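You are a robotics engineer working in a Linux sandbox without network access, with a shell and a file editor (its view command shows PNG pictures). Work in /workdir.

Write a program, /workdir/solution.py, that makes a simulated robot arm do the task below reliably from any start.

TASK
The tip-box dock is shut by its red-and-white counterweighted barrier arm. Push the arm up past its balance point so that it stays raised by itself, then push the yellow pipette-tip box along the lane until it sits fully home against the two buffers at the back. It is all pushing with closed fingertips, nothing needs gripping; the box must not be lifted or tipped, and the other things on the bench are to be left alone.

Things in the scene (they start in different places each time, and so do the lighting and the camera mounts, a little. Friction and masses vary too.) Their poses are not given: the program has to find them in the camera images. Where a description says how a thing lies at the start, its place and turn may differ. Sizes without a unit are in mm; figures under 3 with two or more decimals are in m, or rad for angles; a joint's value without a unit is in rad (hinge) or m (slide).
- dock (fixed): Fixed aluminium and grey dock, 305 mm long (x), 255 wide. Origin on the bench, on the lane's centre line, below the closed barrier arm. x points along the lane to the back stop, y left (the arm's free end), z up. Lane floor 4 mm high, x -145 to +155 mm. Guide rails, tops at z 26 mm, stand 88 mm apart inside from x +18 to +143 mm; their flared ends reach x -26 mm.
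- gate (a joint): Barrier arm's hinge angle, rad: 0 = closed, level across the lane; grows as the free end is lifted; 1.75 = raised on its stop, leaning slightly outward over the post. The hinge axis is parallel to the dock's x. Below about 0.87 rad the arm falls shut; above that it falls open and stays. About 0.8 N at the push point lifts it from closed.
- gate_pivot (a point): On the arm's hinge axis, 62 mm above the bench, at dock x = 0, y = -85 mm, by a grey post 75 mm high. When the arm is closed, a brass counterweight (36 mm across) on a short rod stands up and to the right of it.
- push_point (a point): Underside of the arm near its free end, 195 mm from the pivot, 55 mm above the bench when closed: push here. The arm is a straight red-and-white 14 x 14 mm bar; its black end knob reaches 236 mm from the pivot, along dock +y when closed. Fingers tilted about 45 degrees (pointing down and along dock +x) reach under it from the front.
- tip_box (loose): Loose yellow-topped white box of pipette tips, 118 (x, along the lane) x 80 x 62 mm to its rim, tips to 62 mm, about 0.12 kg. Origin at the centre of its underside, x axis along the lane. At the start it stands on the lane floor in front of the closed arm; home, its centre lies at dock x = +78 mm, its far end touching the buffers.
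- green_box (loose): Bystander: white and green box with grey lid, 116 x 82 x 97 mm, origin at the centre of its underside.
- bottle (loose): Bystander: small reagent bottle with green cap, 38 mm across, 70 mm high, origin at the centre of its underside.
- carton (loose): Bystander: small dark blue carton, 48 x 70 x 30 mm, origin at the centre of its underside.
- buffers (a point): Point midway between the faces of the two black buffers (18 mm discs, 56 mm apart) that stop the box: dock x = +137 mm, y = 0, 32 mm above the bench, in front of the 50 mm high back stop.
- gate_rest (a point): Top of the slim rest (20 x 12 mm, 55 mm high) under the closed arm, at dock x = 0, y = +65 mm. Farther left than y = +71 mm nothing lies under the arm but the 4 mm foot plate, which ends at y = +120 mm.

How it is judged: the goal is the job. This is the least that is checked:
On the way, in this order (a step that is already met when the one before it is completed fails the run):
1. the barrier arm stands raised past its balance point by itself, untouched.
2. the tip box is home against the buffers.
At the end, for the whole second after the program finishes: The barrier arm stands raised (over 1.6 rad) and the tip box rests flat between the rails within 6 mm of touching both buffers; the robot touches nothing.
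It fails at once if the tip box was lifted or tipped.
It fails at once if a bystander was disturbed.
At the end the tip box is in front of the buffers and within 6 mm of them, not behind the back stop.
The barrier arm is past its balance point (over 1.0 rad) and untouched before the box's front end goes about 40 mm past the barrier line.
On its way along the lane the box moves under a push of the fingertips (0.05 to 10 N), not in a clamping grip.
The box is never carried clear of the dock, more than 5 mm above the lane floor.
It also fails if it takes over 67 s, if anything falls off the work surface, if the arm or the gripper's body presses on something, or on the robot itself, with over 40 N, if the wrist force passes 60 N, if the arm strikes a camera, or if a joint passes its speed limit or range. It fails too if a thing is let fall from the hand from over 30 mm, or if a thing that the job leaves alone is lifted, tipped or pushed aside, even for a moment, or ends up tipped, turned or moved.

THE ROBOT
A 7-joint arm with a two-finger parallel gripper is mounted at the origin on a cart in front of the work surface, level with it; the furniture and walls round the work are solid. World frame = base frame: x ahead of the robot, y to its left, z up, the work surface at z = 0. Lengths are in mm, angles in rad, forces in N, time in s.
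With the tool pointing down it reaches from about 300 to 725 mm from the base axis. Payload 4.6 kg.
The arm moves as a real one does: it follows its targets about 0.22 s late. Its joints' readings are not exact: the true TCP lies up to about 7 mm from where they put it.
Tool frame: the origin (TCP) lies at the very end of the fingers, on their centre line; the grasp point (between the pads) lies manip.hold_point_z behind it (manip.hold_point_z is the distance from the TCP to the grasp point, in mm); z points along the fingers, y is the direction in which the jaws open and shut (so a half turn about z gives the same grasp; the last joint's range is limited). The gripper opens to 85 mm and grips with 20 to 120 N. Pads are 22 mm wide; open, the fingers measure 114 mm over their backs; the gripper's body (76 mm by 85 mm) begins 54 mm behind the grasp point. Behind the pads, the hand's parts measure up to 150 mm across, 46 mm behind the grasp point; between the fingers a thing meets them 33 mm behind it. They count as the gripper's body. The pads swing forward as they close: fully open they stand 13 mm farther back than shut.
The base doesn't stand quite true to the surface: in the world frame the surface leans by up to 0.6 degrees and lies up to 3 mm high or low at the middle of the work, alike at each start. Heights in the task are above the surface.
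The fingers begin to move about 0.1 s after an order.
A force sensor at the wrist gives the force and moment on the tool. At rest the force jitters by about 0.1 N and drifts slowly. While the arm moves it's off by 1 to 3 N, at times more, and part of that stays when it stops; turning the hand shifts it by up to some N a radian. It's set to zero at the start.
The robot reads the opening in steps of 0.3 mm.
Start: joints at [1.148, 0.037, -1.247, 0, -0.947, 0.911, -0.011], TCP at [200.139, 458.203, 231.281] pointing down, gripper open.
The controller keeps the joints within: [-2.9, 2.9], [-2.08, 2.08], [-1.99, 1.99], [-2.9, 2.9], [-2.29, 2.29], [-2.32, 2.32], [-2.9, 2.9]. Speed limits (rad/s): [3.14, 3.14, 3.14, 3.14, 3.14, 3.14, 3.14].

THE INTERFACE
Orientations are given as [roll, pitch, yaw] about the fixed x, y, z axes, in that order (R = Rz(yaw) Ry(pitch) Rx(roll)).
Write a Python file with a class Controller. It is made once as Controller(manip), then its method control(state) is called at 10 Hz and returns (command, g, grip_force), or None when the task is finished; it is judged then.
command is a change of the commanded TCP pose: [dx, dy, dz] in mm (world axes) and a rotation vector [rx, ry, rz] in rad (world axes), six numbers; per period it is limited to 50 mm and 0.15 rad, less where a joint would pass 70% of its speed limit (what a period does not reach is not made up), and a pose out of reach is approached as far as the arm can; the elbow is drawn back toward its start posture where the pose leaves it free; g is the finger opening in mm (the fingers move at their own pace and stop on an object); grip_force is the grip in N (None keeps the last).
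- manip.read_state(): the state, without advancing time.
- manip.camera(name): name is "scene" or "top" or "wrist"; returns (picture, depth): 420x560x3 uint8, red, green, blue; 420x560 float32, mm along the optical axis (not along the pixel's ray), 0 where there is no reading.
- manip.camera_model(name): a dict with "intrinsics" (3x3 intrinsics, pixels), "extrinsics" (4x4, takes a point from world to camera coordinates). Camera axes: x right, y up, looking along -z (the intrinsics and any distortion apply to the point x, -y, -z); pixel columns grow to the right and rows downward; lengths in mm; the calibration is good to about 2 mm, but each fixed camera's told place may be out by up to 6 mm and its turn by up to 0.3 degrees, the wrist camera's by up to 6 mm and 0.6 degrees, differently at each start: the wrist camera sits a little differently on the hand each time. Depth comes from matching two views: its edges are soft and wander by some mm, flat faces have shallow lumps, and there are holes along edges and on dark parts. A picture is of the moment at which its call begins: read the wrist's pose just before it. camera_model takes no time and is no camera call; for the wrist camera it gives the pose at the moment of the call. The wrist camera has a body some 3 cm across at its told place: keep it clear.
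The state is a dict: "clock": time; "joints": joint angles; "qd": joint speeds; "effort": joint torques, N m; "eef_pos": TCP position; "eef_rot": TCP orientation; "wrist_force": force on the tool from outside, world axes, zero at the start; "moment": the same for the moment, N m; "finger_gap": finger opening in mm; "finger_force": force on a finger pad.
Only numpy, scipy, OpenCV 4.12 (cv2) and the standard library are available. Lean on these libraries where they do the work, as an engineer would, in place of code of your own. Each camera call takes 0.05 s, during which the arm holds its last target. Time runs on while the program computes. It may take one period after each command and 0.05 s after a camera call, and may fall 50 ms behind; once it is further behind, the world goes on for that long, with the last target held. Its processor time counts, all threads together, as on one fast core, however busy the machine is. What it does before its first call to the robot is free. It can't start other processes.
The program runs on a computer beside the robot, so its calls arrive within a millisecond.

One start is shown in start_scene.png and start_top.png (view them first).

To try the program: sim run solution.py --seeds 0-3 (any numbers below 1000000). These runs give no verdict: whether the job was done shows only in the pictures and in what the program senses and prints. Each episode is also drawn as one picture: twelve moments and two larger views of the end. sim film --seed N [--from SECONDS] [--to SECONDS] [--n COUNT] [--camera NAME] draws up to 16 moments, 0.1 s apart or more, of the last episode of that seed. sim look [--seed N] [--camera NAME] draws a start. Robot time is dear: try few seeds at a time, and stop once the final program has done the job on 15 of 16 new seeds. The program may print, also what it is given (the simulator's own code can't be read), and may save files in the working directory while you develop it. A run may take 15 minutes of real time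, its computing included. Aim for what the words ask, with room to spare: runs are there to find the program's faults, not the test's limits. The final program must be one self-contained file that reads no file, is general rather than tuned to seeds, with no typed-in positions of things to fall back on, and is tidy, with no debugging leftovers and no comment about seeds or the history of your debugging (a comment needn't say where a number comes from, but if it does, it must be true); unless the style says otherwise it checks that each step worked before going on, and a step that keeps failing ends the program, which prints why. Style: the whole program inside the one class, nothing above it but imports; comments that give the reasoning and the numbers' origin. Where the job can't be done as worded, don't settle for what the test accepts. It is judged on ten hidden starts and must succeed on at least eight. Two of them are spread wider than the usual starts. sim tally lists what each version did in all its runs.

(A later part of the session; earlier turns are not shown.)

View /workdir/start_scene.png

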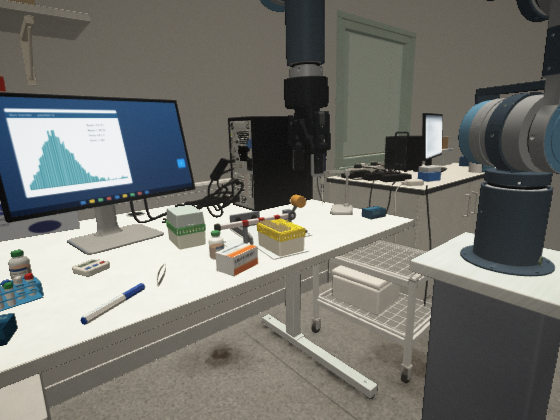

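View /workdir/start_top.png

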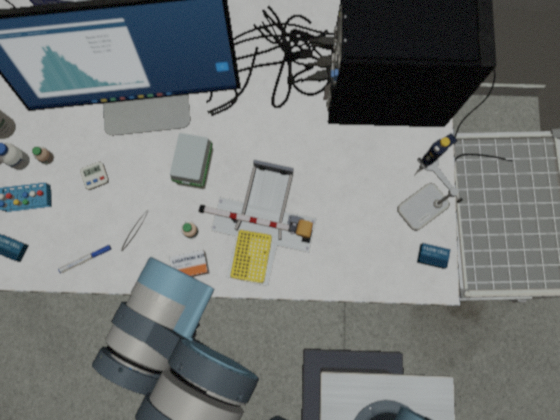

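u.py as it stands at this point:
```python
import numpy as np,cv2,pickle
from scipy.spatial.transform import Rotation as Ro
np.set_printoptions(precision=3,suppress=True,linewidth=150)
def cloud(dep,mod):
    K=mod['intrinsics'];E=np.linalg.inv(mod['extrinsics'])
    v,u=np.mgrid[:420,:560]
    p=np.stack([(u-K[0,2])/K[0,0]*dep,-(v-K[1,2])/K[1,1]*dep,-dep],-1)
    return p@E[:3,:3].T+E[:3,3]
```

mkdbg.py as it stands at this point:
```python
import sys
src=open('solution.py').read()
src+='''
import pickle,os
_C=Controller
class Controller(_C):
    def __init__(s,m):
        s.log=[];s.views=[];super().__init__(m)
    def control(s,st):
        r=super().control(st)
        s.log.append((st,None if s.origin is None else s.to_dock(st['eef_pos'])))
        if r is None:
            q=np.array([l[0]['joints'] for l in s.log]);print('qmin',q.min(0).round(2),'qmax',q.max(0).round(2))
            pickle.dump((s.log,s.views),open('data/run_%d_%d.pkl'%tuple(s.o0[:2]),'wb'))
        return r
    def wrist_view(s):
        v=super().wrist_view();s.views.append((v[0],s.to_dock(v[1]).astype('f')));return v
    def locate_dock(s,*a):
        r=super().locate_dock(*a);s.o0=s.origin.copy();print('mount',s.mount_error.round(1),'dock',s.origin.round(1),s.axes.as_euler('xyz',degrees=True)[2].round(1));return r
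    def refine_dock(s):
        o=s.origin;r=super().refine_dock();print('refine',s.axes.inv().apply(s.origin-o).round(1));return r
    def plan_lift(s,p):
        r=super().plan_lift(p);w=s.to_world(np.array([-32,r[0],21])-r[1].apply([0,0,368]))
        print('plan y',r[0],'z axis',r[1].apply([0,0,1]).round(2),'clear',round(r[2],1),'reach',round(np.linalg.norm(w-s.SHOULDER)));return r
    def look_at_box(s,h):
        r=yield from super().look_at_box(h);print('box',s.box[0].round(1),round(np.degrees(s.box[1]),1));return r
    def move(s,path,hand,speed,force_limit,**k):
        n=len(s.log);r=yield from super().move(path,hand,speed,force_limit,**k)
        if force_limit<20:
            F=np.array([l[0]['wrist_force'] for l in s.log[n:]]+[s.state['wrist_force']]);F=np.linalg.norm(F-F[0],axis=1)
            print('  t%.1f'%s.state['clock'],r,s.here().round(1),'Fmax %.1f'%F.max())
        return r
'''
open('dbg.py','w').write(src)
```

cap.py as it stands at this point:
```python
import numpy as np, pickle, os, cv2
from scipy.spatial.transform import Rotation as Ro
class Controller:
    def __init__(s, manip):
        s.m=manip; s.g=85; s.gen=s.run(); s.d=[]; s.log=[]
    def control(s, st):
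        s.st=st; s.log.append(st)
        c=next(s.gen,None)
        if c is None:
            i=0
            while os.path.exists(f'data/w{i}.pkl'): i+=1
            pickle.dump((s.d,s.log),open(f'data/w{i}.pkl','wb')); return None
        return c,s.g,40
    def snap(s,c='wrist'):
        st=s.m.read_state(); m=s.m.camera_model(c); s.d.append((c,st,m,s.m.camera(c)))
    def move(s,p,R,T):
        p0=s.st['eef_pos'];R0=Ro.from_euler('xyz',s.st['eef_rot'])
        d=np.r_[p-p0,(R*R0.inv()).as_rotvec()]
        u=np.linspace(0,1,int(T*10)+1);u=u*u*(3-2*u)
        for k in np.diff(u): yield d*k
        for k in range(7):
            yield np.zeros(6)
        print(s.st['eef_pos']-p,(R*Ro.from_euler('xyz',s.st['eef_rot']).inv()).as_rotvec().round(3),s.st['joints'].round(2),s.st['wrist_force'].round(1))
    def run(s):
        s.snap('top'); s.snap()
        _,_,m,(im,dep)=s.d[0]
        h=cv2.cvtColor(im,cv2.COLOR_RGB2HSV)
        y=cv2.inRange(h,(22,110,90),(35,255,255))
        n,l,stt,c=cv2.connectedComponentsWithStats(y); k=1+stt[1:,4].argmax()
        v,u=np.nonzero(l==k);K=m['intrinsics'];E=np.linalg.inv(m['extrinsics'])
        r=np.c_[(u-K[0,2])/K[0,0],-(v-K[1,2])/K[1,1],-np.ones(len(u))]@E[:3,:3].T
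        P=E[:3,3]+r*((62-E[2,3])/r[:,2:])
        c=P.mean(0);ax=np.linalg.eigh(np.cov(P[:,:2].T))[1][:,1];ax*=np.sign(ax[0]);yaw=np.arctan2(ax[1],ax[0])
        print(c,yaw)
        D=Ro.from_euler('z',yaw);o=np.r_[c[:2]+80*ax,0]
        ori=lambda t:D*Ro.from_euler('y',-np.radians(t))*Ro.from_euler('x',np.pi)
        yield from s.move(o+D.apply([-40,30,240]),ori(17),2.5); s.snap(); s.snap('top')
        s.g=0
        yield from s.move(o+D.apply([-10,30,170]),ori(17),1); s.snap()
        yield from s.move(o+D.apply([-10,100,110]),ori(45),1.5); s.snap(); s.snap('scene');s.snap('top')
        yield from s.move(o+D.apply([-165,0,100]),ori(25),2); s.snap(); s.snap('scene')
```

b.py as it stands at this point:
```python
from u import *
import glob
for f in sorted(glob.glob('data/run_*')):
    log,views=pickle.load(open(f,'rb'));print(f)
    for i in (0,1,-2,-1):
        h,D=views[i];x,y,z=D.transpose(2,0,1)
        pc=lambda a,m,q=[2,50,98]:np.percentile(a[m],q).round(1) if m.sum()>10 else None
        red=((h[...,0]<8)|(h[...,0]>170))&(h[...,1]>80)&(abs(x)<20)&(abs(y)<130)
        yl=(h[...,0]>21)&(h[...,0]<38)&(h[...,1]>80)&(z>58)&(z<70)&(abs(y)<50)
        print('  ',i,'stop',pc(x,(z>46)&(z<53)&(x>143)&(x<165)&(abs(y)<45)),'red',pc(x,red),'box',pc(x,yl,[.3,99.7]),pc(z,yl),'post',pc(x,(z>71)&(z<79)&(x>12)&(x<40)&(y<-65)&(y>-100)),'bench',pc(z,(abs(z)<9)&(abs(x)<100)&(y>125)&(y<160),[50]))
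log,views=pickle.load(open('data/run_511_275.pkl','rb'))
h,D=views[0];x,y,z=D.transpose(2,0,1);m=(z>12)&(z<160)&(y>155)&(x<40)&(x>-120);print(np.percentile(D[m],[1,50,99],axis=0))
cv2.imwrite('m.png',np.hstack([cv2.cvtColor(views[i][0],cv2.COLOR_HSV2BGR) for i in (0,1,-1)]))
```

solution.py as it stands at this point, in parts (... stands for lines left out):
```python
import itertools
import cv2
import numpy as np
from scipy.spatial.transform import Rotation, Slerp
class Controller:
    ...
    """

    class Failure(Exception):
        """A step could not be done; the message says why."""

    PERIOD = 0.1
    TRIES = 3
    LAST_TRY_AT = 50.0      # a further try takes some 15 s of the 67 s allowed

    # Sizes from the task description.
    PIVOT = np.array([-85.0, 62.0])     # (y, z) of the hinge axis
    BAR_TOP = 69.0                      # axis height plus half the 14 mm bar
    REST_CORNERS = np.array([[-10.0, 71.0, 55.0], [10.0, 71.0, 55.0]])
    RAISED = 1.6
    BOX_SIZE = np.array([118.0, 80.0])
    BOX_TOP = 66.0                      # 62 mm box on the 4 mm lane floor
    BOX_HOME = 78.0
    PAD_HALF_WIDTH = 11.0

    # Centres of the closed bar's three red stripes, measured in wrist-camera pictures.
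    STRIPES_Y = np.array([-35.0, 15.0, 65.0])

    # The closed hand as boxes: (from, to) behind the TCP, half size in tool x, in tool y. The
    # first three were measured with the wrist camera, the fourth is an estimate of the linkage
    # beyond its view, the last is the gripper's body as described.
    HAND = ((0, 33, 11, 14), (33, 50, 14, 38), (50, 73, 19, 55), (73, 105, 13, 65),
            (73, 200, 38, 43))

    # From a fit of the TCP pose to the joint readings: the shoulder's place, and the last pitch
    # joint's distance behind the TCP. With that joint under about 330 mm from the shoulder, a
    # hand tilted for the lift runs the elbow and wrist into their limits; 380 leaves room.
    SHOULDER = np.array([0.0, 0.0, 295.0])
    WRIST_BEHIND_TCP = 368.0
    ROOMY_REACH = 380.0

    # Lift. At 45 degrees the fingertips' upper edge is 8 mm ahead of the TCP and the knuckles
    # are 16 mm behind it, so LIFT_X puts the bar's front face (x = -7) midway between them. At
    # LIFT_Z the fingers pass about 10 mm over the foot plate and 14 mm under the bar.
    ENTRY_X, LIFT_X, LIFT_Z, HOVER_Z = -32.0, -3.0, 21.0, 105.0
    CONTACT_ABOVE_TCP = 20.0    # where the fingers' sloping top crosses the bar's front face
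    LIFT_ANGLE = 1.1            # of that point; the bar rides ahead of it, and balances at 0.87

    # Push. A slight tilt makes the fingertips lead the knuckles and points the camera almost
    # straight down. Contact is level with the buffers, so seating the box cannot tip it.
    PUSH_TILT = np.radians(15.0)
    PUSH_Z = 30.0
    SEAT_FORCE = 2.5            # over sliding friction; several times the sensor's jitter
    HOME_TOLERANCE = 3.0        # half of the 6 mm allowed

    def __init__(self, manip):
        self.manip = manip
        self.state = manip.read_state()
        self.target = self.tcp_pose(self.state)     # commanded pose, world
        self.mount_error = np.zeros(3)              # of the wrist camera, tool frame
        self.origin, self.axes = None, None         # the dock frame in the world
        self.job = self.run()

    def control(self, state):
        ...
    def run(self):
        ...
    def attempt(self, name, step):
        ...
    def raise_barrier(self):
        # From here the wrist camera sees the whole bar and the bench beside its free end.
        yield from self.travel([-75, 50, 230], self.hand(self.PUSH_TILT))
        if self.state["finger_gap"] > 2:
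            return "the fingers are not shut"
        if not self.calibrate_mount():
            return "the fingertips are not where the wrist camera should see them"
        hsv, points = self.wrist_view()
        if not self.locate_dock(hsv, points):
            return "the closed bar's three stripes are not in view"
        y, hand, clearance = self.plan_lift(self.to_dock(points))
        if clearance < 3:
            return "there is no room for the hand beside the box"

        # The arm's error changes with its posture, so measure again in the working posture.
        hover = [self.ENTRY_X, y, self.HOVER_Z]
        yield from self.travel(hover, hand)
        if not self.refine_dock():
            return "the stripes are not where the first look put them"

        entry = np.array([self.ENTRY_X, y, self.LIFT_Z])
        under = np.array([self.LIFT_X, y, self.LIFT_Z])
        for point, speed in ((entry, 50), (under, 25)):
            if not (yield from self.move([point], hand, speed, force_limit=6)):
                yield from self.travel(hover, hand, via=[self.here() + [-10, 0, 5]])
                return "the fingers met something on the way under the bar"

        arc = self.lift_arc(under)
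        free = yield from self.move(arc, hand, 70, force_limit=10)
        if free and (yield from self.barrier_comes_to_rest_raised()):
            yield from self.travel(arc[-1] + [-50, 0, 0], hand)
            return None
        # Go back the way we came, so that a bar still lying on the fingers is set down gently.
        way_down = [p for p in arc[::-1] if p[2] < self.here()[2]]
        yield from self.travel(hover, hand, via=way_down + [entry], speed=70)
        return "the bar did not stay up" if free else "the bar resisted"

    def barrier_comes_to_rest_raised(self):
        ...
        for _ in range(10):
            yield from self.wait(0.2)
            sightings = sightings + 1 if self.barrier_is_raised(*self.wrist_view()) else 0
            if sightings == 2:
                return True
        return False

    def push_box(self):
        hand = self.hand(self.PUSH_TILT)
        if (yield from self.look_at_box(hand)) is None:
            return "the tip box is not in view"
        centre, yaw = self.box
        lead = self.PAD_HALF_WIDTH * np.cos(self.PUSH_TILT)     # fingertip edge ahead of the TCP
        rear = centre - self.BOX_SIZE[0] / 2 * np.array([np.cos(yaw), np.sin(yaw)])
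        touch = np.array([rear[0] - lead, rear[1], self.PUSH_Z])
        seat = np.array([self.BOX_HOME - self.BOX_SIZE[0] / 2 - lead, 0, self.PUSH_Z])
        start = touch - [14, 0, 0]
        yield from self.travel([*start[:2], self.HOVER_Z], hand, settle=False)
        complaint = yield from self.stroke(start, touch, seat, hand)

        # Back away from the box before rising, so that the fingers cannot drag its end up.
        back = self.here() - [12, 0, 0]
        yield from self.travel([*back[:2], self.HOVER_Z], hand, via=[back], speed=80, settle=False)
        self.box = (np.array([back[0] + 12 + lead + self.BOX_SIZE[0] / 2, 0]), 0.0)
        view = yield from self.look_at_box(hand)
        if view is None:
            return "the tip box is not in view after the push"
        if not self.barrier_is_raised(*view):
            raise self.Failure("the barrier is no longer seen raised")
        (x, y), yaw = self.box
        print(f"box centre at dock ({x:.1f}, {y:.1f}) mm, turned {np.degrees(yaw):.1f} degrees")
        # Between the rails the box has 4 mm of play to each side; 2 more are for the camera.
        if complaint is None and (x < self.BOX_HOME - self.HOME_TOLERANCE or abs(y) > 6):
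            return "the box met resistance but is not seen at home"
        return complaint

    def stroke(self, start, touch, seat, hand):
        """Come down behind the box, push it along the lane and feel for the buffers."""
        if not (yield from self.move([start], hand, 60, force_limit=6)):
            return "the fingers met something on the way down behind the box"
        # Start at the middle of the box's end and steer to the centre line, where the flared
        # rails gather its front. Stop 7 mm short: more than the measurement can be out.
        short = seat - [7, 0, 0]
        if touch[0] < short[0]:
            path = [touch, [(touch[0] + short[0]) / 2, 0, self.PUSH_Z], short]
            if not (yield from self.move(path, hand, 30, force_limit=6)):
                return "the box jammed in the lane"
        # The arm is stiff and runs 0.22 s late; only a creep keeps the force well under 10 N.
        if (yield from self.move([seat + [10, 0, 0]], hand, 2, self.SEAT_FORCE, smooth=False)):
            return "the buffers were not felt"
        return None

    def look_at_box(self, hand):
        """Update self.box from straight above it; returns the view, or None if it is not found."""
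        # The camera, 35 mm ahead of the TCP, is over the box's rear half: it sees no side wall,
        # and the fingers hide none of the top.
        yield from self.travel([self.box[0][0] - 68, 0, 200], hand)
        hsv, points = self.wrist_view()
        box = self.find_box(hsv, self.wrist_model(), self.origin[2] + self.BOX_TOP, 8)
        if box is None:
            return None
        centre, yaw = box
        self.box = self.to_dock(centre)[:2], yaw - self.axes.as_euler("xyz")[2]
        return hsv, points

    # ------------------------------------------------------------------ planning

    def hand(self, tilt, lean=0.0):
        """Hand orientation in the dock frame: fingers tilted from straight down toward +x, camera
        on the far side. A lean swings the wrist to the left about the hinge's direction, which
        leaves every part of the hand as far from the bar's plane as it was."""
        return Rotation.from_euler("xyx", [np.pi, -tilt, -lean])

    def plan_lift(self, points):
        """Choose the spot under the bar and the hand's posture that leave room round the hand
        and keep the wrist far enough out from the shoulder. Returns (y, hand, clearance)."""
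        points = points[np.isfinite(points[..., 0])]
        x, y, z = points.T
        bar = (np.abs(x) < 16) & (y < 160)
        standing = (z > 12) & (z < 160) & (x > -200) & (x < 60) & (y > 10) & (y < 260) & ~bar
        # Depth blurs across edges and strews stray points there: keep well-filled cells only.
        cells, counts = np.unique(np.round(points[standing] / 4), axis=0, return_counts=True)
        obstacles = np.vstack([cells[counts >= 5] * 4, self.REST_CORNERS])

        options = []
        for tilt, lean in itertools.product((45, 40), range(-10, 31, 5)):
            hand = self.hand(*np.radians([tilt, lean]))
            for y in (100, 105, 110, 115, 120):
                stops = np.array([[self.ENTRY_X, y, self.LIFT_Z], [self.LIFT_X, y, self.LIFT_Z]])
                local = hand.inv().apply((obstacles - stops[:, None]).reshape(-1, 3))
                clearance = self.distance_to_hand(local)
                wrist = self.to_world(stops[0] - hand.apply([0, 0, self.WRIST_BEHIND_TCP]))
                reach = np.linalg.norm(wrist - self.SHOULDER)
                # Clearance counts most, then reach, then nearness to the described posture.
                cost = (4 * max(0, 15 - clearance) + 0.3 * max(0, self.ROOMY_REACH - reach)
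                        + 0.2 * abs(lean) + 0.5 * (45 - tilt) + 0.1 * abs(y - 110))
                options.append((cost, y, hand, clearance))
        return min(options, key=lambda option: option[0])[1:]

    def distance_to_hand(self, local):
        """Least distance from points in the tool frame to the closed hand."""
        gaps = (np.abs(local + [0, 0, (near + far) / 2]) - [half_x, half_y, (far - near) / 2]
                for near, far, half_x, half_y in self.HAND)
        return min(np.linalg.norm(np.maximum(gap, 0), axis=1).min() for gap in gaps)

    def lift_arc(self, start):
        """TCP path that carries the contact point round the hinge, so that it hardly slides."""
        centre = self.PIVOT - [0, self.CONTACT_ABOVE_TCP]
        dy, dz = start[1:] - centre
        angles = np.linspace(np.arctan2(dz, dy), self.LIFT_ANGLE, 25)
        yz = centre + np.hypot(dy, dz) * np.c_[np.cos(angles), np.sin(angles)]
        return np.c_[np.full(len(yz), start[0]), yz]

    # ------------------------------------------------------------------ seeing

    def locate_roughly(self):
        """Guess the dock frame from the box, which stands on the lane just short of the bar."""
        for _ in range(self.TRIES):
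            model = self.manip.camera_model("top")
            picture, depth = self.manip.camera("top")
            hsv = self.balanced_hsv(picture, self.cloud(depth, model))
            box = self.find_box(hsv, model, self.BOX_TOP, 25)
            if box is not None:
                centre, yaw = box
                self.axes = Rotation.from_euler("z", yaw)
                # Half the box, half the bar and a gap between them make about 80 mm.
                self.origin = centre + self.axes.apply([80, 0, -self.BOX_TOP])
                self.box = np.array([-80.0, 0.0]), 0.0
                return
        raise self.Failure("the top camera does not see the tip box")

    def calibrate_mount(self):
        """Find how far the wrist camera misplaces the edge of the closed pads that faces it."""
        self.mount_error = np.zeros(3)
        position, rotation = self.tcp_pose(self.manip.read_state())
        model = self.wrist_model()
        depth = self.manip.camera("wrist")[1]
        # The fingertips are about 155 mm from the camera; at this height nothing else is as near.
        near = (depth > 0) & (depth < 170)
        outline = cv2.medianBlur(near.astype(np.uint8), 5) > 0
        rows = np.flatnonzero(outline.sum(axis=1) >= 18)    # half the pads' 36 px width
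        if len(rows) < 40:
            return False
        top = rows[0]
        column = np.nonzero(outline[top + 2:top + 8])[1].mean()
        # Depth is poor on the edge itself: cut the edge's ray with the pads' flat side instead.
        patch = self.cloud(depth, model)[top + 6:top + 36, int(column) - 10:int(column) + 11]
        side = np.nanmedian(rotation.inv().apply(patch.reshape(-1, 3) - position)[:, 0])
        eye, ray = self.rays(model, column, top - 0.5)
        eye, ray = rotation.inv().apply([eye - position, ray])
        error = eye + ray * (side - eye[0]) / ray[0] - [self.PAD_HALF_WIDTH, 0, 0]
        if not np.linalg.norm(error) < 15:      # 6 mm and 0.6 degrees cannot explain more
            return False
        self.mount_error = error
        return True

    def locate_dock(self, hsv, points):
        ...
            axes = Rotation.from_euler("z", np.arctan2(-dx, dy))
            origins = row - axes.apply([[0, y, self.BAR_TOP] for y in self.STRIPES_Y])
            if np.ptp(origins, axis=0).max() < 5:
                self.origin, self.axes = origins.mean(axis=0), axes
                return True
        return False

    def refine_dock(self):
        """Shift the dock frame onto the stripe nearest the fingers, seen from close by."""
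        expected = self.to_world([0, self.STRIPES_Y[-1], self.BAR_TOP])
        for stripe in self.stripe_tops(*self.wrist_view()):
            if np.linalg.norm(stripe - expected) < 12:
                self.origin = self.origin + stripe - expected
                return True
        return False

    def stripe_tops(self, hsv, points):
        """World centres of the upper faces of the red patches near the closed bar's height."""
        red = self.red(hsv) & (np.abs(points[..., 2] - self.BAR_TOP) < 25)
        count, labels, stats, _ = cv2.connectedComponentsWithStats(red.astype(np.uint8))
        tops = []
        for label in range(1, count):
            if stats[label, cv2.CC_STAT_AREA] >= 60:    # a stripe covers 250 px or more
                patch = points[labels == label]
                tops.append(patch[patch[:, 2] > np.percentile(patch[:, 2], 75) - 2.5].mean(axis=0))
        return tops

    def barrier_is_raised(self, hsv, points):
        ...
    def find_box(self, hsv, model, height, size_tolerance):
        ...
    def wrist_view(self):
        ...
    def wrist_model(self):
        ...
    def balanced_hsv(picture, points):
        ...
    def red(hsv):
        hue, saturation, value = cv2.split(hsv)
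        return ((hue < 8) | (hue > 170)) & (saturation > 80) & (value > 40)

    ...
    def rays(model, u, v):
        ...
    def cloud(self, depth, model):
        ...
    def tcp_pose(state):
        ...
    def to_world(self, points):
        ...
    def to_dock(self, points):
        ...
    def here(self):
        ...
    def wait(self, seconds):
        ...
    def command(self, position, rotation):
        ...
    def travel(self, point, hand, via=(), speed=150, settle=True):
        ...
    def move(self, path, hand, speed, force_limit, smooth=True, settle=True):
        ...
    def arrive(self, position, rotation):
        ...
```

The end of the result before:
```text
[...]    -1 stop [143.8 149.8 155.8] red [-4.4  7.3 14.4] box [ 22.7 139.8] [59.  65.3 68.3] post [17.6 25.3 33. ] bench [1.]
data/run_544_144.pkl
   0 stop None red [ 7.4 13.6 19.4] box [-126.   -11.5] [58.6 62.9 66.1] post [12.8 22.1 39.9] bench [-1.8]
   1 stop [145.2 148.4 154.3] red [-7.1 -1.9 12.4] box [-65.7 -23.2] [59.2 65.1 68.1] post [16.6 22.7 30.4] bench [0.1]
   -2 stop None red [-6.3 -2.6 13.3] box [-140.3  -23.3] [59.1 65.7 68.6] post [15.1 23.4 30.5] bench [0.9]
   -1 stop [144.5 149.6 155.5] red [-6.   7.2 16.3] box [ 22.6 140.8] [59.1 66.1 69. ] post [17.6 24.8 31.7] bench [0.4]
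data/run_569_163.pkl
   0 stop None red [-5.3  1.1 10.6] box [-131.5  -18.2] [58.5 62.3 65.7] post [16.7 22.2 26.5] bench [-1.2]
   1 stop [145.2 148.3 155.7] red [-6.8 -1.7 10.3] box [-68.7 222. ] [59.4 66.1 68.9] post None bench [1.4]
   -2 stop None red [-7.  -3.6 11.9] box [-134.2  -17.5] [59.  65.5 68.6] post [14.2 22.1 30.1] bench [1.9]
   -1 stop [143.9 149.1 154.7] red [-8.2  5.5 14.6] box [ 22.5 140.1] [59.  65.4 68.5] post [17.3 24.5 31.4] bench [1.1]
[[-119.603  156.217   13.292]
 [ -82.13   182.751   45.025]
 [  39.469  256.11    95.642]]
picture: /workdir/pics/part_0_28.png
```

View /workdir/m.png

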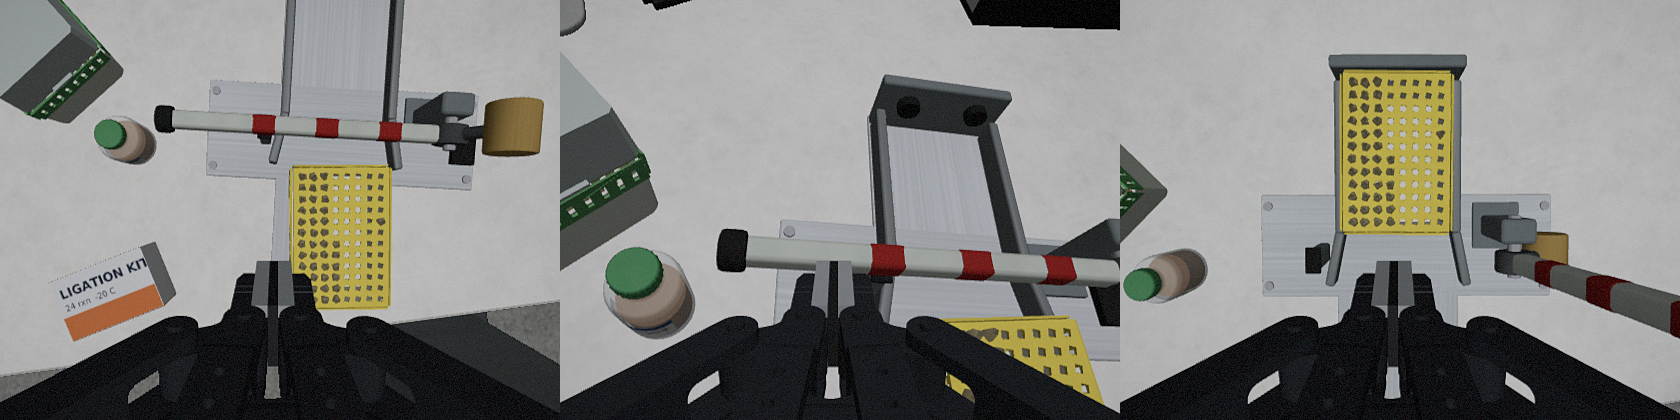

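```bash
cd /workdir; cat > pl.py <<'E'
from u import *
import importlib,solution,time
C=solution.Controller
c=C.__new__(C);c.origin=np.array([520.,300,0]);c.axes=Ro.from_euler('z',-.15)
def cyl(x,y,r,z0,z1):
    a,z=np.meshgrid(np.linspace(0,6.28,150),np.linspace(z0,z1,int(z1-z0)*2));S=np.c_[x+r*np.cos(a.ravel()),y+r*np.sin(a.ravel()),z.ravel()]
    a,q=np.meshgrid(np.linspace(0,6.28,150),np.linspace(0,r,40));return np.r_[S,np.c_[x+(q*np.cos(a)).ravel(),y+(q*np.sin(a)).ravel(),np.full(a.size,z1)]]
X,Y=np.meshgrid(np.arange(-140,-20,.7),np.arange(-36,45,.7));box=np.c_[X.ravel(),Y.ravel(),np.full(X.size,66)]
for by in (160,170,180,195):
  for bx in (-20,-50,-80,-110):
    B=np.r_[cyl(bx,by,19,0,52),cyl(bx,by,12,52,70)]
    t=time.time();y,h,cl=c.plan_lift(np.r_[B,box]);t=time.time()-t
    st=np.array([[-32,y,21],[-3,y,21]]);f=lambda P:round(c.distance_to_hand(h.inv().apply((P-st[:,None]).reshape(-1,3))),1)
    z=h.apply([0,0,1]);print(bx,by,'y',y,'tilt',round(np.degrees(np.arcsin(z[0]))),'lean',round(np.degrees(np.arctan2(-z[1],-z[2]))),round(cl,1),'bottle',f(B),'box',f(box),'rest',f(c.REST_CORNERS),round(t,2))
E
python3 pl.py
```

View /workdir/pics/part_0_28.png

```text
-20 160 y 110 tilt 45 lean 0 0.0 bottle 0.0 box 0.5 rest 6.6 0.04
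-50 160 y 110 tilt 45 lean 0 0.0 bottle 0.0 box 0.5 rest 6.6 0.04
-80 160 y 110 tilt 45 lean 0 0.0 bottle 0.0 box 0.5 rest 6.6 0.04
-110 160 y 110 tilt 45 lean 0 0.0 bottle 0.0 box 0.5 rest 6.6 0.04
-20 170 y 100 tilt 45 lean 5 0.7 bottle 0.1 box 2.4 rest 6.7 0.04
-50 170 y 110 tilt 45 lean 0 0.0 bottle 0.0 box 0.5 rest 6.6 0.04
-80 170 y 110 tilt 45 lean 0 0.0 bottle 0.0 box 0.5 rest 6.6 0.04
-110 170 y 105 tilt 40 lean 0 3.5 bottle 3.1 box 2.6 rest 3.5 0.04
-20 180 y 100 tilt 45 lean 5 4.5 bottle 7.8 box 2.4 rest 6.7 0.04
-50 180 y 100 tilt 40 lean 0 1.0 bottle 4.5 box 0.5 rest 3.5 0.04
-80 180 y 100 tilt 40 lean 0 1.0 bottle 4.2 box 0.5 rest 3.5 0.04
-110 180 y 110 tilt 40 lean 0 3.6 bottle 6.6 box 2.6 rest 3.6 0.04
-20 195 y 100 tilt 45 lean 15 10.1 bottle 10.8 box 10.3 rest 10.1 0.04
-50 195 y 105 tilt 45 lean 5 4.9 bottle 8.4 box 2.9 rest 6.8 0.04
-80 195 y 100 tilt 40 lean 10 6.0 bottle 7.1 box 7.5 rest 6.7 0.04
-110 195 y 100 tilt 45 lean 10 7.6 bottle 8.1 box 7.5 rest 8.0 0.04
```

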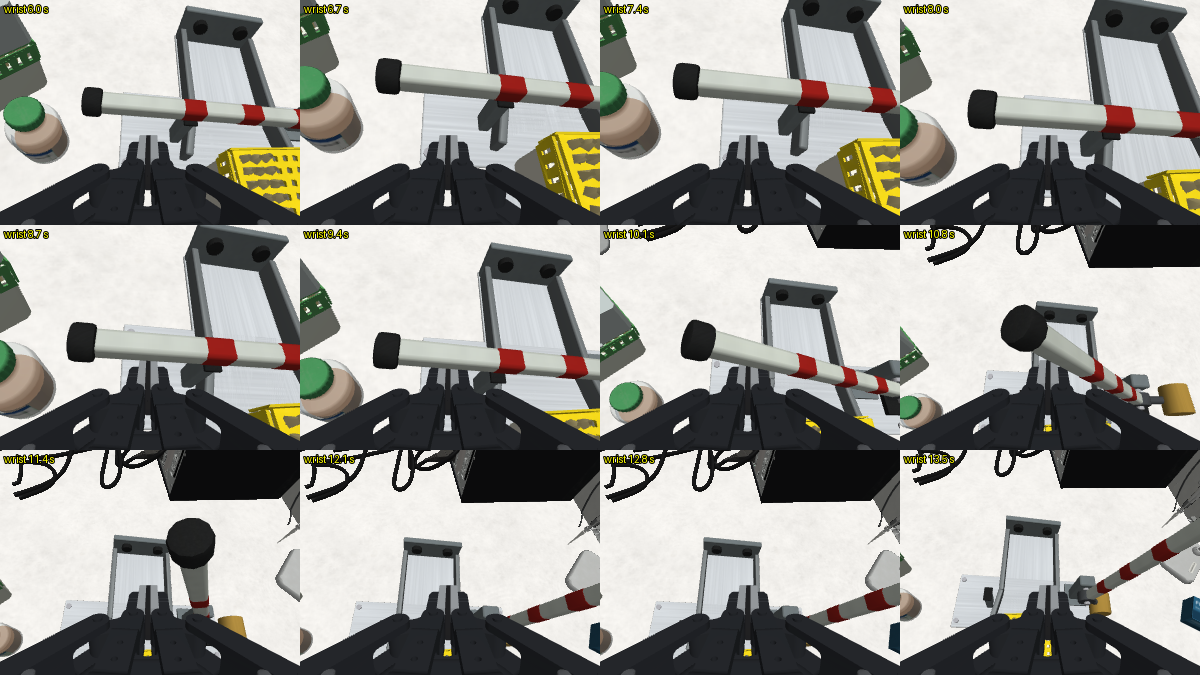

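```bash
cd /workdir; cat > ed.py <<'E'
s=open('solution.py').read()
def rep(a,b):
    global s
    assert s.count(a)==1,a
    s=s.replace(a,b)
def between(a,b,new):
    global s
    i=s.index(a);j=s.index(b,i);s=s[:i]+new+s[j:]
between("    # The closed hand as boxes","    # From a fit",'''    # The closed hand as boxes: (from, to) behind the TCP, half size in tool x, in tool y. Up to
    # 65 mm they were measured with the wrist camera; the next three continue the linkage's
    # slope beyond its view; the last is the gripper's body as described.
    HAND = np.array([(0, 34, 11, 14), (34, 50, 14, 37), (50, 55, 14, 41), (55, 60, 14, 45),
                     (60, 65, 14, 49), (65, 71, 14, 54), (71, 77, 14, 59), (77, 105, 14, 65),
                     (73, 200, 38, 43)])

''')
between("    # Lift. At 45","    CONTACT_ABOVE",'''    # Lift. At ENTRY_X the fingertips come down some 15 mm in front of the bar. At LIFT_Z they
    # pass about as far over the foot plate as under the bar, some 11 mm.
    ENTRY_X, LIFT_Z, HOVER_Z = -30.0, 24.0, 105.0
''')
rep("    RAISED = 1.6\n","    BAR_FRONT = -7.0\n    RAISED = 1.6\n")
rep("    HOME_TOLERANCE = 3.0        # half of the 6 mm allowed\n",'''    # From the box's centre to the middle of the back stop's top. Boxes pressed against the
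    # buffers read 68 to 69 mm, so this allows half of the 6 mm that the task does.
    HOME_READING = 71.5
''')
rep('''        y, hand, clearance = self.plan_lift(self.to_dock(points))
        if clearance < 3:
            return "there is no room for the hand beside the box"
''','''        under, hand, clearance = self.plan_lift(self.to_dock(points))
        if clearance < 1:
            return "there is no room for the hand beside the box"
''')
rep("hover = [self.ENTRY_X, y, self.HOVER_Z]","hover = [self.ENTRY_X, under[1], self.HOVER_Z]")
rep('''        entry = np.array([self.ENTRY_X, y, self.LIFT_Z])
        under = np.array([self.LIFT_X, y, self.LIFT_Z])
        for point, speed in ((entry, 50), (under, 25)):''','''        entry = [self.ENTRY_X, *under[1:]]
        for point, speed in ((entry, 35), (under, 20)):''')
between("    def plan_lift","    def lift_arc",'''    def plan_lift(self, points):
        """Choose the spot under the bar and the hand's posture that leave room round the hand
        and keep the wrist far enough out from the shoulder. Returns (spot, hand, clearance)."""
        points = points[np.isfinite(points[..., 0])]
        x, y, z = points.T
        bar = (np.abs(x) < 16) & (y < 160)
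        points = points[(z > 12) & (z < 160) & (x > -200) & (x < 60) & (y > 10) & (y < 260) & ~bar]
        # Depth blurs across edges and strews stray points there: keep one point for each
        # well-filled 4 mm cell.
        _, first, counts = np.unique(points // 4, axis=0, return_index=True, return_counts=True)
        points = points[first[counts >= 5]]
        # The hand goes down between the box and rest on its right and bystanders on its left.
        groups = self.REST_CORNERS, points[points[:, 1] < 85], points[points[:, 1] >= 85]
        weights = np.array([0.3, 0.5, 1.0])     # touching a bystander is the worst

        options = []
        for tilt, lean, y in itertools.product((45, 40, 35), range(-10, 31, 5), range(95, 121, 5)):
            hand = self.hand(*np.radians([tilt, lean]))
            # Reach in until the bar's front face is midway between fingertip and knuckle.
            behind, _, half_x, _ = self.HAND[:2].T
            edges = hand.apply(np.c_[half_x, [0, 0], -behind])
            spot = np.array([self.BAR_FRONT - edges[:, 0].mean(), y, self.LIFT_Z])
            stops = np.linspace([self.ENTRY_X, y, self.LIFT_Z], spot, 3)
            gaps = np.array([self.distance_to_hand(group, stops, hand) for group in groups])
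            wrist = self.to_world(stops[0] - hand.apply([0, 0, self.WRIST_BEHIND_TCP]))
            reach = np.linalg.norm(wrist - self.SHOULDER)
            # Gaps under 15 mm count most, then reach, then straying from the described posture.
            cost = (weights @ np.maximum(15 - gaps, 0) ** 2
                    + 0.02 * max(self.ROOMY_REACH - reach, 0) ** 2
                    + 0.3 * abs(lean) + 2 * (45 - tilt) + 0.3 * abs(y - 110))
            options.append((cost, spot, hand, gaps.min()))
        return min(options, key=lambda option: option[0])[1:]

    def distance_to_hand(self, points, stops, hand):
        """Least distance from the points to the closed hand with its TCP at any of the stops."""
        local = (points - stops[:, None]).reshape(-1, 1, 3) @ hand.as_matrix()
        near, far, half_x, half_y = self.HAND.T
        centres = np.outer(-(near + far) / 2, [0, 0, 1])
        outside = np.abs(local - centres) - np.c_[half_x, half_y, (far - near) / 2]
        return np.linalg.norm(np.maximum(outside, 0), axis=-1).min(initial=np.inf)

''')
between("    def refine_dock","    def stripe_tops",'''    def refine_dock(self):
        """Shift the dock frame onto whichever stripes are seen from close by."""
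        expected = self.to_world([[0, y, self.BAR_TOP] for y in self.STRIPES_Y])
        shifts = [seen - place for seen in self.stripe_tops(*self.wrist_view())
                  for place in expected if np.linalg.norm(seen - place) < 12]
        if shifts:
            self.origin = self.origin + np.median(shifts, axis=0)
        return bool(shifts)

''')
between("    def push_box","    def stroke",'''    def push_box(self):
        hand = self.hand(self.PUSH_TILT)
        sighting = yield from self.look_at_box(hand)
        if sighting is None:
            return "the tip box is not in view"
        centre, yaw, _ = sighting
        half = self.BOX_SIZE[0] / 2
        lead = self.PAD_HALF_WIDTH * np.cos(self.PUSH_TILT)     # fingertip edge ahead of the TCP
        rear = centre - half * np.array([np.cos(yaw), np.sin(yaw)])
        touch = np.array([rear[0] - lead, rear[1], self.PUSH_Z])
        seat = np.array([self.BOX_HOME - half - lead, 0, self.PUSH_Z])
        start = touch - [14, 0, 0]
        yield from self.travel([*start[:2], self.HOVER_Z], hand, settle=False)
        complaint = yield from self.stroke(start, touch, seat, hand)
        self.box_x = max(centre[0], self.here()[0] + lead + half)

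        # Back away from the box before rising, so that the fingers cannot drag its end up.
        back = self.here() - [12, 0, 0]
        yield from self.travel(back, hand, speed=30, settle=False)
        yield from self.travel([*back[:2], self.HOVER_Z], hand, settle=False)
        return complaint or (yield from self.check_home(hand))

    def check_home(self, hand):
        """Compare the box with the back stop in one picture, where the camera's errors cancel."""
        sighting = yield from self.look_at_box(hand)
        if sighting is None:
            return "the tip box is not in view after the push"
        centre, _, (hsv, points) = sighting
        if not self.barrier_is_raised(hsv, points):
            raise self.Failure("the barrier is no longer seen raised")
        x, y, z = self.to_dock(points).reshape(-1, 3).T
        stop = x[(x > 143) & (x < 165) & (np.abs(y) < 45) & (z > 46) & (z < 53)]    # 50 mm high
        if len(stop) < 100:
            return "the back stop is not in view"
        # Between the rails the box has 4 mm of play to each side; 3 more are for the camera.
        if np.median(stop) - centre[0] > self.HOME_READING or abs(centre[1]) > 7:
            return "the box met resistance but is not seen at home"
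        return None

''')
between("    def look_at_box","    # ------------------------------------------------------------------ planning",'''    def look_at_box(self, hand):
        """From straight above: the box's (x, y), its yaw and the view; None if it is not found."""
        # The camera, 35 mm ahead of the TCP, is over the box's rear half: it sees no side wall,
        # and the fingers hide none of the top.
        yield from self.travel([self.box_x - 68, 0, 200], hand)
        hsv, points = self.wrist_view()
        box = self.find_box(hsv, self.wrist_model(), self.origin[2] + self.BOX_TOP, 8)
        if box is None:
            return None
        return self.to_dock(box[0])[:2], box[1] - self.axes.as_euler("xyz")[2], (hsv, points)

''')
rep('''                # Half the box, half the bar and a gap between them make about 80 mm.
                self.origin = centre + self.axes.apply([80, 0, -self.BOX_TOP])
                self.box = np.array([-80.0, 0.0]), 0.0
''','''                self.origin = centre - self.axes.apply([self.box_x, 0, self.BOX_TOP])
''')
rep('''        self.job = self.run()''','''        # Where along the lane to look for the box: at first half a box, half a bar and a small
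        # gap in front of the barrier line.
        self.box_x = -80.0
        self.job = self.run()''')
rep("Stop 7 mm short: more than the measurement can be out.","Stop 5 mm short, as the measurement may be a little out.")
rep("short = seat - [7, 0, 0]","short = seat - [5, 0, 0]")
rep("seat + [10, 0, 0]","seat + [12, 0, 0]")
open('solution.py','w').write(s)
d=open('mkdbg.py').read()
d=d.replace("np.array([-32,r[0],21])","np.array([-30,r[0][1],24])").replace("'plan y',r[0],","'plan',r[0].round(1),").replace("print('box',s.box[0].round(1),round(np.degrees(s.box[1]),1));","x,y,z=s.to_dock(r[2][1]).reshape(-1,3).T;st=x[(x>143)&(x<165)&(abs(y)<45)&(z>46)&(z<53)];print('box',r[0].round(1),round(np.degrees(r[1]),1),len(st),round(np.median(st)-r[0][0],1) if len(st) else '');")
open('mkdbg.py','w').write(d)
p=open('pl.py').read()
p=p.replace("st=np.array([[-32,y,21],[-3,y,21]]);f=lambda P:round(c.distance_to_hand(h.inv().apply((P-st[:,None]).reshape(-1,3))),1)","st=np.linspace([-30,*y[1:]],y,3);f=lambda P:round(c.distance_to_hand(P,st,h),1)").replace("(160,170,180,195)","(160,170,180,195,300)")
p+='''
for o,yaw in [((490,120),.25),((510,130),.2),((530,147),.1)]:
    c.origin=np.r_[o,0.];c.axes=Ro.from_euler('z',yaw);y,h,cl=c.plan_lift(box);z=h.apply([0,0,1])
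    print(o,y,'tilt',round(np.degrees(np.arcsin(z[0]))),'lean',round(np.degrees(np.arctan2(-z[1],-z[2]))),cl,np.linalg.norm(c.to_world([-30,*y[1:]]-368*z)-c.SHOULDER))
'''
open('pl.py','w').write(p)
E
python3 ed.py; python3 pl.py
```

```text
-20 160 y [-3.818 95.    24.   ] tilt 45 lean -10 0.0 bottle 14.8 box 0.0 rest 8.0 0.14
-50 160 y [-7.489 95.    24.   ] tilt 35 lean -10 0.0 bottle 11.7 box 0.0 rest 5.6 0.16
-80 160 y [-7.489 95.    24.   ] tilt 35 lean -10 0.0 bottle 11.0 box 0.0 rest 5.6 0.16
-110 160 y [-5.648 95.    24.   ] tilt 40 lean -10 0.0 bottle 14.1 box 0.0 rest 6.8 0.15
-20 170 y [ -7.489 100.     24.   ] tilt 35 lean 5 9.3 bottle 9.9 box 9.6 rest 9.3 0.15
-50 170 y [-3.818 95.    24.   ] tilt 45 lean -10 0.0 bottle 16.1 box 0.0 rest 8.0 0.15
-80 170 y [-3.818 95.    24.   ] tilt 45 lean -10 0.0 bottle 11.4 box 0.0 rest 8.0 0.15
-110 170 y [-7.489 95.    24.   ] tilt 35 lean 10 8.4 bottle 8.2 box 11.7 rest 11.0 0.16
-20 180 y [ -3.818 105.     24.   ] tilt 45 lean 10 11.8 bottle 11.3 box 12.3 rest 12.4 0.16
-50 180 y [ -7.489 105.     24.   ] tilt 35 lean 0 7.3 bottle 7.9 box 7.3 rest 7.4 0.16
-80 180 y [ -7.489 100.     24.   ] tilt 35 lean 0 3.6 bottle 9.9 box 3.6 rest 7.4 0.16
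-110 180 y [ -7.489 105.     24.   ] tilt 35 lean 5 9.7 bottle 12.3 box 13.2 rest 9.7 0.16
-20 195 y [ -3.818 110.     24.   ] tilt 45 lean 10 14.5 bottle 17.5 box 16.1 rest 14.5 0.16
-50 195 y [ -7.489 115.     24.   ] tilt 35 lean 0 10.2 bottle 11.7 box 14.1 rest 10.2 0.16
-80 195 y [-7.489 95.    24.   ] tilt 35 lean 10 11.0 bottle 13.7 box 11.7 rest 11.0 0.16
-110 195 y [ -7.489 120.     24.   ] tilt 35 lean 0 14.1 bottle 17.0 box 16.7 rest 14.1 0.17
-20 300 y [ -3.818 110.     24.   ] tilt 45 lean 10 14.5 bottle 102.1 box 16.1 rest 14.5 0.07
-50 300 y [ -3.818 110.     24.   ] tilt 45 lean 10 14.5 bottle 98.6 box 16.1 rest 14.5 0.07
-80 300 y [ -3.818 110.     24.   ] tilt 45 lean 10 14.5 bottle 98.5 box 16.1 rest 14.5 0.07
-110 300 y [ -3.818 110.     24.   ] tilt 45 lean 10 14.5 bottle 98.6 box 16.1 rest 14.5 0.07
(490, 120) [ -7.489 115.     24.   ] tilt 35 lean 30 33.061699937637776 370.76428879232867
(510, 130) [ -3.818 120.     24.   ] tilt 45 lean 30 34.93656302431054 365.78949576352056
(530, 147) [ -3.818 110.     24.   ] tilt 45 lean 20 21.11707901324205 386.75664865623185
```

```bash
cd /workdir; python3 - <<'E'
s=open('solution.py').read()
s=s.replace("cost = (weights @ np.maximum(15 - gaps, 0) ** 2","cost = (60 * weights @ (15 / np.clip(gaps, 0.1, 15) - 1)")
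s=s.replace("# Gaps under 15 mm count most, then reach, then straying from the described posture.","# A gap under 15 mm costs ever more steeply as it closes. Next comes lack of reach,\n            # and last straying from the described posture.")
open('solution.py','w').write(s)
c=open('cap.py').read()
c=c[:c.index("    def run(s)")]+'''    def run(s):
        ori=lambda t,yaw,l=0:Ro.from_euler('z',yaw)*Ro.from_euler('xyx',[np.pi,-np.radians(t),-np.radians(l)])
        yield from s.move(np.array([400,120,230.]),ori(15,.25),3)
        s.g=0
        yield from s.move(np.array([468,128,105.]),ori(35,.05,30),2)
        yield from s.move(np.array([468,128,45.]),ori(35,.05,30),2)
        yield from s.move(np.array([468,128,200.]),ori(35,.05,30),2)
        yield from s.move(np.array([345,85,200.]),ori(15,.25),2)
        yield from s.move(np.array([325,80,30.]),ori(15,.25),2); print(s.st['effort'].round(1))
'''
open('cap2.py','w').write(c)
E
python3 pl.py; python3 mkdbg.py; sim run cap2.py --seeds 20; for s in 28 25 20; do sim run dbg.py --seeds $s; done
```

```text
-20 160 y [-7.489 95.    24.   ] tilt 35 lean 5 6.2 bottle 6.1 box 6.2 rest 9.0 0.15
-50 160 y [ -7.489 105.     24.   ] tilt 35 lean -5 1.2 bottle 0.0 box 2.6 rest 5.9 0.17
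-80 160 y [-7.489 95.    24.   ] tilt 35 lean 0 1.4 bottle 0.0 box 1.5 rest 7.4 0.17
-110 160 y [-7.489 95.    24.   ] tilt 35 lean 5 6.1 bottle 5.8 box 6.2 rest 9.0 0.17
-20 170 y [ -7.489 100.     24.   ] tilt 35 lean 5 9.3 bottle 9.9 box 9.6 rest 9.3 0.16
-50 170 y [ -7.489 100.     24.   ] tilt 35 lean 0 3.6 bottle 4.5 box 3.6 rest 7.4 0.17
-80 170 y [ -7.489 105.     24.   ] tilt 35 lean -5 2.6 bottle 4.9 box 2.6 rest 5.9 0.17
-110 170 y [-7.489 95.    24.   ] tilt 35 lean 10 8.4 bottle 8.2 box 11.7 rest 11.0 0.17
-20 180 y [-3.818 95.    24.   ] tilt 45 lean 15 10.3 bottle 14.1 box 10.3 rest 12.8 0.17
-50 180 y [ -7.489 105.     24.   ] tilt 35 lean 0 7.3 bottle 7.9 box 7.3 rest 7.4 0.17
-80 180 y [ -7.489 105.     24.   ] tilt 35 lean 0 7.3 bottle 5.9 box 7.3 rest 7.4 0.16
-110 180 y [ -7.489 105.     24.   ] tilt 35 lean 5 9.7 bottle 12.3 box 13.2 rest 9.7 0.15
-20 195 y [ -3.818 110.     24.   ] tilt 45 lean 10 14.5 bottle 17.5 box 16.1 rest 14.5 0.16
-50 195 y [ -7.489 115.     24.   ] tilt 35 lean 0 10.2 bottle 11.7 box 14.1 rest 10.2 0.16
-80 195 y [-7.489 95.    24.   ] tilt 35 lean 10 11.0 bottle 13.7 box 11.7 rest 11.0 0.16
-110 195 y [ -7.489 120.     24.   ] tilt 35 lean 0 14.1 bottle 17.0 box 16.7 rest 14.1 0.16
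-20 300 y [ -3.818 110.     24.   ] tilt 45 lean 10 14.5 bottle 102.1 box 16.1 rest 14.5 0.07
-50 300 y [ -3.818 110.     24.   ] tilt 45 lean 10 14.5 bottle 98.6 box 16.1 rest 14.5 0.07
-80 300 y [ -3.818 110.     24.   ] tilt 45 lean 10 14.5 bottle 98.5 box 16.1 rest 14.5 0.07
-110 300 y [ -3.818 110.     24.   ] tilt 45 lean 10 14.5 bottle 98.6 box 16.1 rest 14.5 0.07
(490, 120) [ -7.489 115.     24.   ] tilt 35 lean 30 33.061699937637776 370.76428879232867
(510, 130) [ -3.818 120.     24.   ] tilt 45 lean 30 34.93656302431054 365.78949576352056
(530, 147) [ -3.818 110.     24.   ] tilt 45 lean 20 21.11707901324205 386.75664865623185
seed 20: ran (18.5 s)
  peaks (forces smoothed over 0.04 s; joint_speed as a share of its limit): {'wrist_N': 0.26, 'joint_speed': 0.34}
  printed:
    [0.09347933 0.15531564 0.15538497] [-0.     0.001 -0.   ] [ 0.29 -0.56 -1.74 -0.01 -1.13  0.56  0.04] [ 2.6 -0.7  0.9]
    [-0.1139827  -0.1773978  -0.15464138] [ 0. -0.  0.] [ 1.06 -0.13 -1.98 -0.79 -1.3   0.12  1.02] [ 2.  -0.  -0.2]
    [0.10912677 0.1568787  0.16714144] [-0.  0. -0.] [ 1.07  0.04 -1.98 -0.82 -1.36 -0.06  1.16] [ 2.  -0.1 -0.3]
    [-0.02750602  0.03791449 -0.01734404] [-0. -0.  0.] [ 1.07 -0.19 -1.79 -0.78 -1.47  0.12  0.85] [ 2.1  0.3 -0.3]
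    [ 0.05194409 -0.07118416  0.03853093] [ 0.  0. -0.] [ 0.21 -0.63 -1.78  0.01 -1.53  0.2  -0.04] [ 2.6 -0.8  0.6]
    [-0.28983838 -0.04559975 -0.26223142] [-0.    -0.001  0.   ] [ 0.21 -0.25 -1.99  0.01 -2.03 -0.89 -0.05] [ 2.6 -0.8  0.7]
    [ -3.1 -21.8  45.3  -0.5  -5.   -2.3  -0.2]
seed 20 drawn, picture: /workdir/pics/film_11_20.png
1 run
seed 28: ran (32.64 s, 0.24 s of it while the program computed)
  peaks (forces smoothed over 0.04 s; joint_speed as a share of its limit): {'wrist_N': 5.94, 'joint_speed': 0.28}
  printed:
    mount [ 2.9 -2.8 -2.4] dock [ 5.119e+02  2.759e+02 -4.000e-01] -10.6
    plan [ -5.6 120.   24. ] z axis [ 0.64  0.07 -0.76] clear 11.4 reach 497
    refine [-1.9  0.9 -0.6]
      t7.8 True [-29.9 120.1  24.3] Fmax 0.9
      t9.5 True [ -5.7 120.1  24.2] Fmax 0.6
      t13.4 True [ -5.6   8.6 225.5] Fmax 1.5
    box [-85.5  -2.8] 3.7 0 
      t18.5 True [-168.9   -6.4   30.4] Fmax 1.5
      t24.7 True [ 3.4  0.1 30.2] Fmax 1.2
      t29.3 False [11.7  0.  30.1] Fmax 5.3
    box [82.7 -0.9] -0.3 1571 68.4
    Done: the barrier is raised and the tip box is home.
    qmin [ 0.62 -0.37 -1.92 -0.79 -1.01  0.32 -0.01] qmax [ 1.15  0.24 -1.25  0.   -0.66  0.91  1.73]
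seed 28 drawn, picture: /workdir/pics/film_12_28.png
1 run
seed 25: ran (32.66 s, 0.06 s of it while the program computed)
  peaks (forces smoothed over 0.04 s; joint_speed as a share of its limit): {'wrist_N': 5.52, 'joint_speed': 0.42}
  printed:
    mount [-2.6 -3.9 -4. ] dock [585.9 112.7  -1.7] -3.4
    plan [ -3.8 120.   24. ] z axis [ 0.71 -0.   -0.71] clear 14.7 reach 393
    refine [-1.   1.6  0.1]
      t7.8 True [-29.9 120.1  24.2] Fmax 0.7
      t9.6 True [ -3.8 120.1  24.2] Fmax 0.6
      t13.5 True [ -3.7   8.5 225.5] Fmax 1.5
    box [-86.8  -5. ] 2.0 0 
      t18.7 True [-170.2   -6.8   30.5] Fmax 1.4
      t25.0 True [ 3.6  0.2 30.1] Fmax 1.1
      t29.2 False [10.9  0.1 30. ] Fmax 5.5
    box [81.1 -0.7] -0.1 1585 68.7
    Done: the barrier is raised and the tip box is home.
    qmin [ 0.24 -0.48 -1.99 -0.97 -1.46 -0.4  -0.01] qmax [ 1.15  0.18 -1.25  0.   -0.72  0.91  1.63]
seed 25 drawn, picture: /workdir/pics/film_13_25.png
1 run
seed 20: ran (32.47 s, 0.17 s of it while the program computed)
  peaks (forces smoothed over 0.04 s; joint_speed as a share of its limit): {'wrist_N': 4.17, 'joint_speed': 0.38}
  printed:
    mount [ 0.6  0.4 -6.2] dock [538.6 269.7  -1.1] -0.7
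    plan [ -3.8 120.   24. ] z axis [ 0.71 -0.   -0.71] clear 14.7 reach 466
    refine [-0.3  1.8  0.1]
      t7.4 True [-29.9 120.1  24.3] Fmax 0.8
      t9.2 True [ -3.8 120.1  24.1] Fmax 0.8
      t13.1 True [ -3.7   8.6 225.5] Fmax 1.6
    box [-81.6  -6. ] 4.0 0 
      t18.3 True [-164.8   -9.8   30.5] Fmax 1.7
      t24.4 True [ 3.6  0.3 30.4] Fmax 1.0
      t29.1 False [12.1  0.  30. ] Fmax 4.3
    box [80.5 -1.5] -0.5 1669 68.8
    Done: the barrier is raised and the tip box is home.
    qmin [ 0.55 -0.43 -1.96 -0.94 -1.08  0.23 -0.01] qmax [ 1.15  0.2  -1.25  0.   -0.65  0.91  1.69]
seed 20 drawn, picture: /workdir/pics/film_14_20.png
1 run
```

```bash
cd /workdir; python3 - <<'E'
s=open('solution.py').read()
def rep(a,b):
    global s
    assert s.count(a)==1,a
    s=s.replace(a,b)
rep("LAST_TRY_AT = 50.0      # a further try takes some 15 s of the 67 s allowed","LAST_TRY_AT = 47.0      # a further try may take 20 s of the 67 s allowed")
rep('''            return "the closed bar's three stripes are not in view"
''','''            # An earlier try may have raised the bar without seeing it.
            return None if self.barrier_is_raised(hsv, points) else "the bar is not in view"
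''')
rep("self.move(path, hand, 30, force_limit=6)","self.move(path, hand, 22, force_limit=6)")
rep("(value > 40)","(value > 35)")
rep("if not np.linalg.norm(error) < 15:      # 6 mm and 0.6 degrees cannot explain more","if not np.linalg.norm(error) < 15:      # far more than the mount's stated tolerance")
open('solution.py','w').write(s)
E
python3 mkdbg.py; cp dbg.py fault.py; cat >> fault.py <<'E'
_D=Controller
class Controller(_D):
    n=0;k=0
    def lift_arc(s,st):
        s.n+=1;s.LIFT_ANGLE=0.5 if s.n==1 else 1.1
        return super().lift_arc(st)
    def stroke(s,start,touch,seat,hand):
        s.k+=1
        if s.k==1:
            yield from s.move([start],hand,60,6);yield from s.move([seat-[6,0,0]],hand,40,6);return None
        return (yield from super().stroke(start,touch,seat,hand))
E
sim run fault.py --seeds 8
cat > g.py <<'E'
from u import *
import glob
for f in sorted(glob.glob('data/run_*')):
    log,views=pickle.load(open(f,'rb'));o=[]
    for h,D in views[2:]:
        m=((h[...,0]<8)|(h[...,0]>170))&(h[...,1]>80)&(h[...,2]>35);S=D[m];dy,dz=S[:,1]+85,S[:,2]-62;r=np.hypot(dy,dz);k=(abs(S[:,0])<15)&(r>35)&(r<170)
        if k.sum():o.append((int(k.sum()),round(float(np.median(np.arctan2(dz,dy)[k]+7/r[k])),2),int(np.median(h[m][k][:,2]))))
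    print(f,o)
E
python3 g.py
```

```text
seed 8: stopped at 52.26 s: the program stopped with an error, or used up its computing time (52.26 s, 0.41 s of it while the program computed)
  peaks (forces smoothed over 0.04 s; joint_speed as a share of its limit): {'wrist_N': 6.44, 'joint_speed': 0.36}
  printed:
    Traceback (most recent call last):
      File "/workdir/fault.py", line 497, in control
        pickle.dump((s.log,s.views),open('data/run_%d_%d.pkl'%tuple(s.o0[:2]),'wb'))
        ~~~~~~~~~~~^^^^^^^^^^^^^^^^^^^^^^^^^^^^^^^^^^^^^^^^^^^^^^^^^^^^^^^^^^^^^^^^^
    OSError: [Errno 27] File too large
    mount [-1.4 -1.7 -4.7] dock [564.8 258.7  -1.3] 4.4
    plan [ -3.8 120.   24. ] z axis [ 0.71 -0.   -0.71] clear 14.7 reach 445
    refine [-1.8  3.3  0.6]
      t7.3 True [-29.9 120.1  24.3] Fmax 0.9
      t9.1 True [ -3.8 120.1  24.2] Fmax 1.0
      t11.3 True [ -3.7  95.8 140.6] Fmax 1.4
    raising the barrier: the bar did not stay up
    mount [-1.3 -1.7 -4.9] dock [564.8 258.8  -1.5] 4.9
    plan [ -3.8 120.   24. ] z axis [ 0.71 -0.   -0.71] clear 14.7 reach 442
    refine [-1.5  3.3  0.6]
      t23.7 True [-29.9 120.1  24.3] Fmax 0.7
      t25.5 True [ -3.8 120.1  24.2] Fmax 0.7
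      t29.4 True [ -3.7   8.6 225.5] Fmax 1.6
    box [-74.1  -3.7] -1.8 0 
      t34.6 True [-157.6   -1.7   30.5] Fmax 0.9
      t39.1 True [ 2.7  0.3 30.5] Fmax 1.1
    box [72.3 -1.7] -0.8 1424 78.4
    pushing the box home: the box met resistance but is not seen at home
    box [72.5 -1.5] -0.9 1468 78.1
      t44.1 True [-11.   -0.4  30.5] Fmax 1.9
      t45.2 True [ 3.3  0.1 30.1] Fmax 0.6
      t50.2 False [12.5  0.  30. ] Fmax 6.2
    box [81.7 -1.3] -0.7 1551 68.8
    Done: the barrier is raised and the tip box is home.
    qmin [ 0.49 -0.45 -1.97 -0.95 -1.17  0.03 -0.01] qmax [ 1.15  0.24 -1.25  0.   -0.68  0.91  1.6 ]
seed 8 drawn, picture: /workdir/pics/film_15_8.png
1 run
data/run_510_268.pkl [(1704, 1.76, 88), (1756, 1.76, 88), (516, 1.79, 80), (1232, 1.79, 92)]
data/run_511_275.pkl [(1305, 1.76, 47), (1276, 1.76, 47), (440, 1.78, 46), (1348, 1.79, 53)]
data/run_518_173.pkl [(2031, 1.77, 59), (2056, 1.77, 59), (560, 1.81, 54), (1201, 1.8, 53)]
data/run_538_269.pkl [(1561, 1.77, 56), (1590, 1.77, 56), (574, 1.79, 56), (1291, 1.81, 54)]
data/run_544_144.pkl [(1582, 1.77, 74), (1603, 1.77, 74), (441, 1.82, 56), (643, 1.82, 66)]
Traceback (most recent call last):
  File "/workdir/g.py", line 4, in <module>
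    log,views=pickle.load(open(f,'rb'));o=[]
              ~~~~~~~~~~~^^^^^^^^^^^^^^
_pickle.UnpicklingError: pickle data was truncated
```

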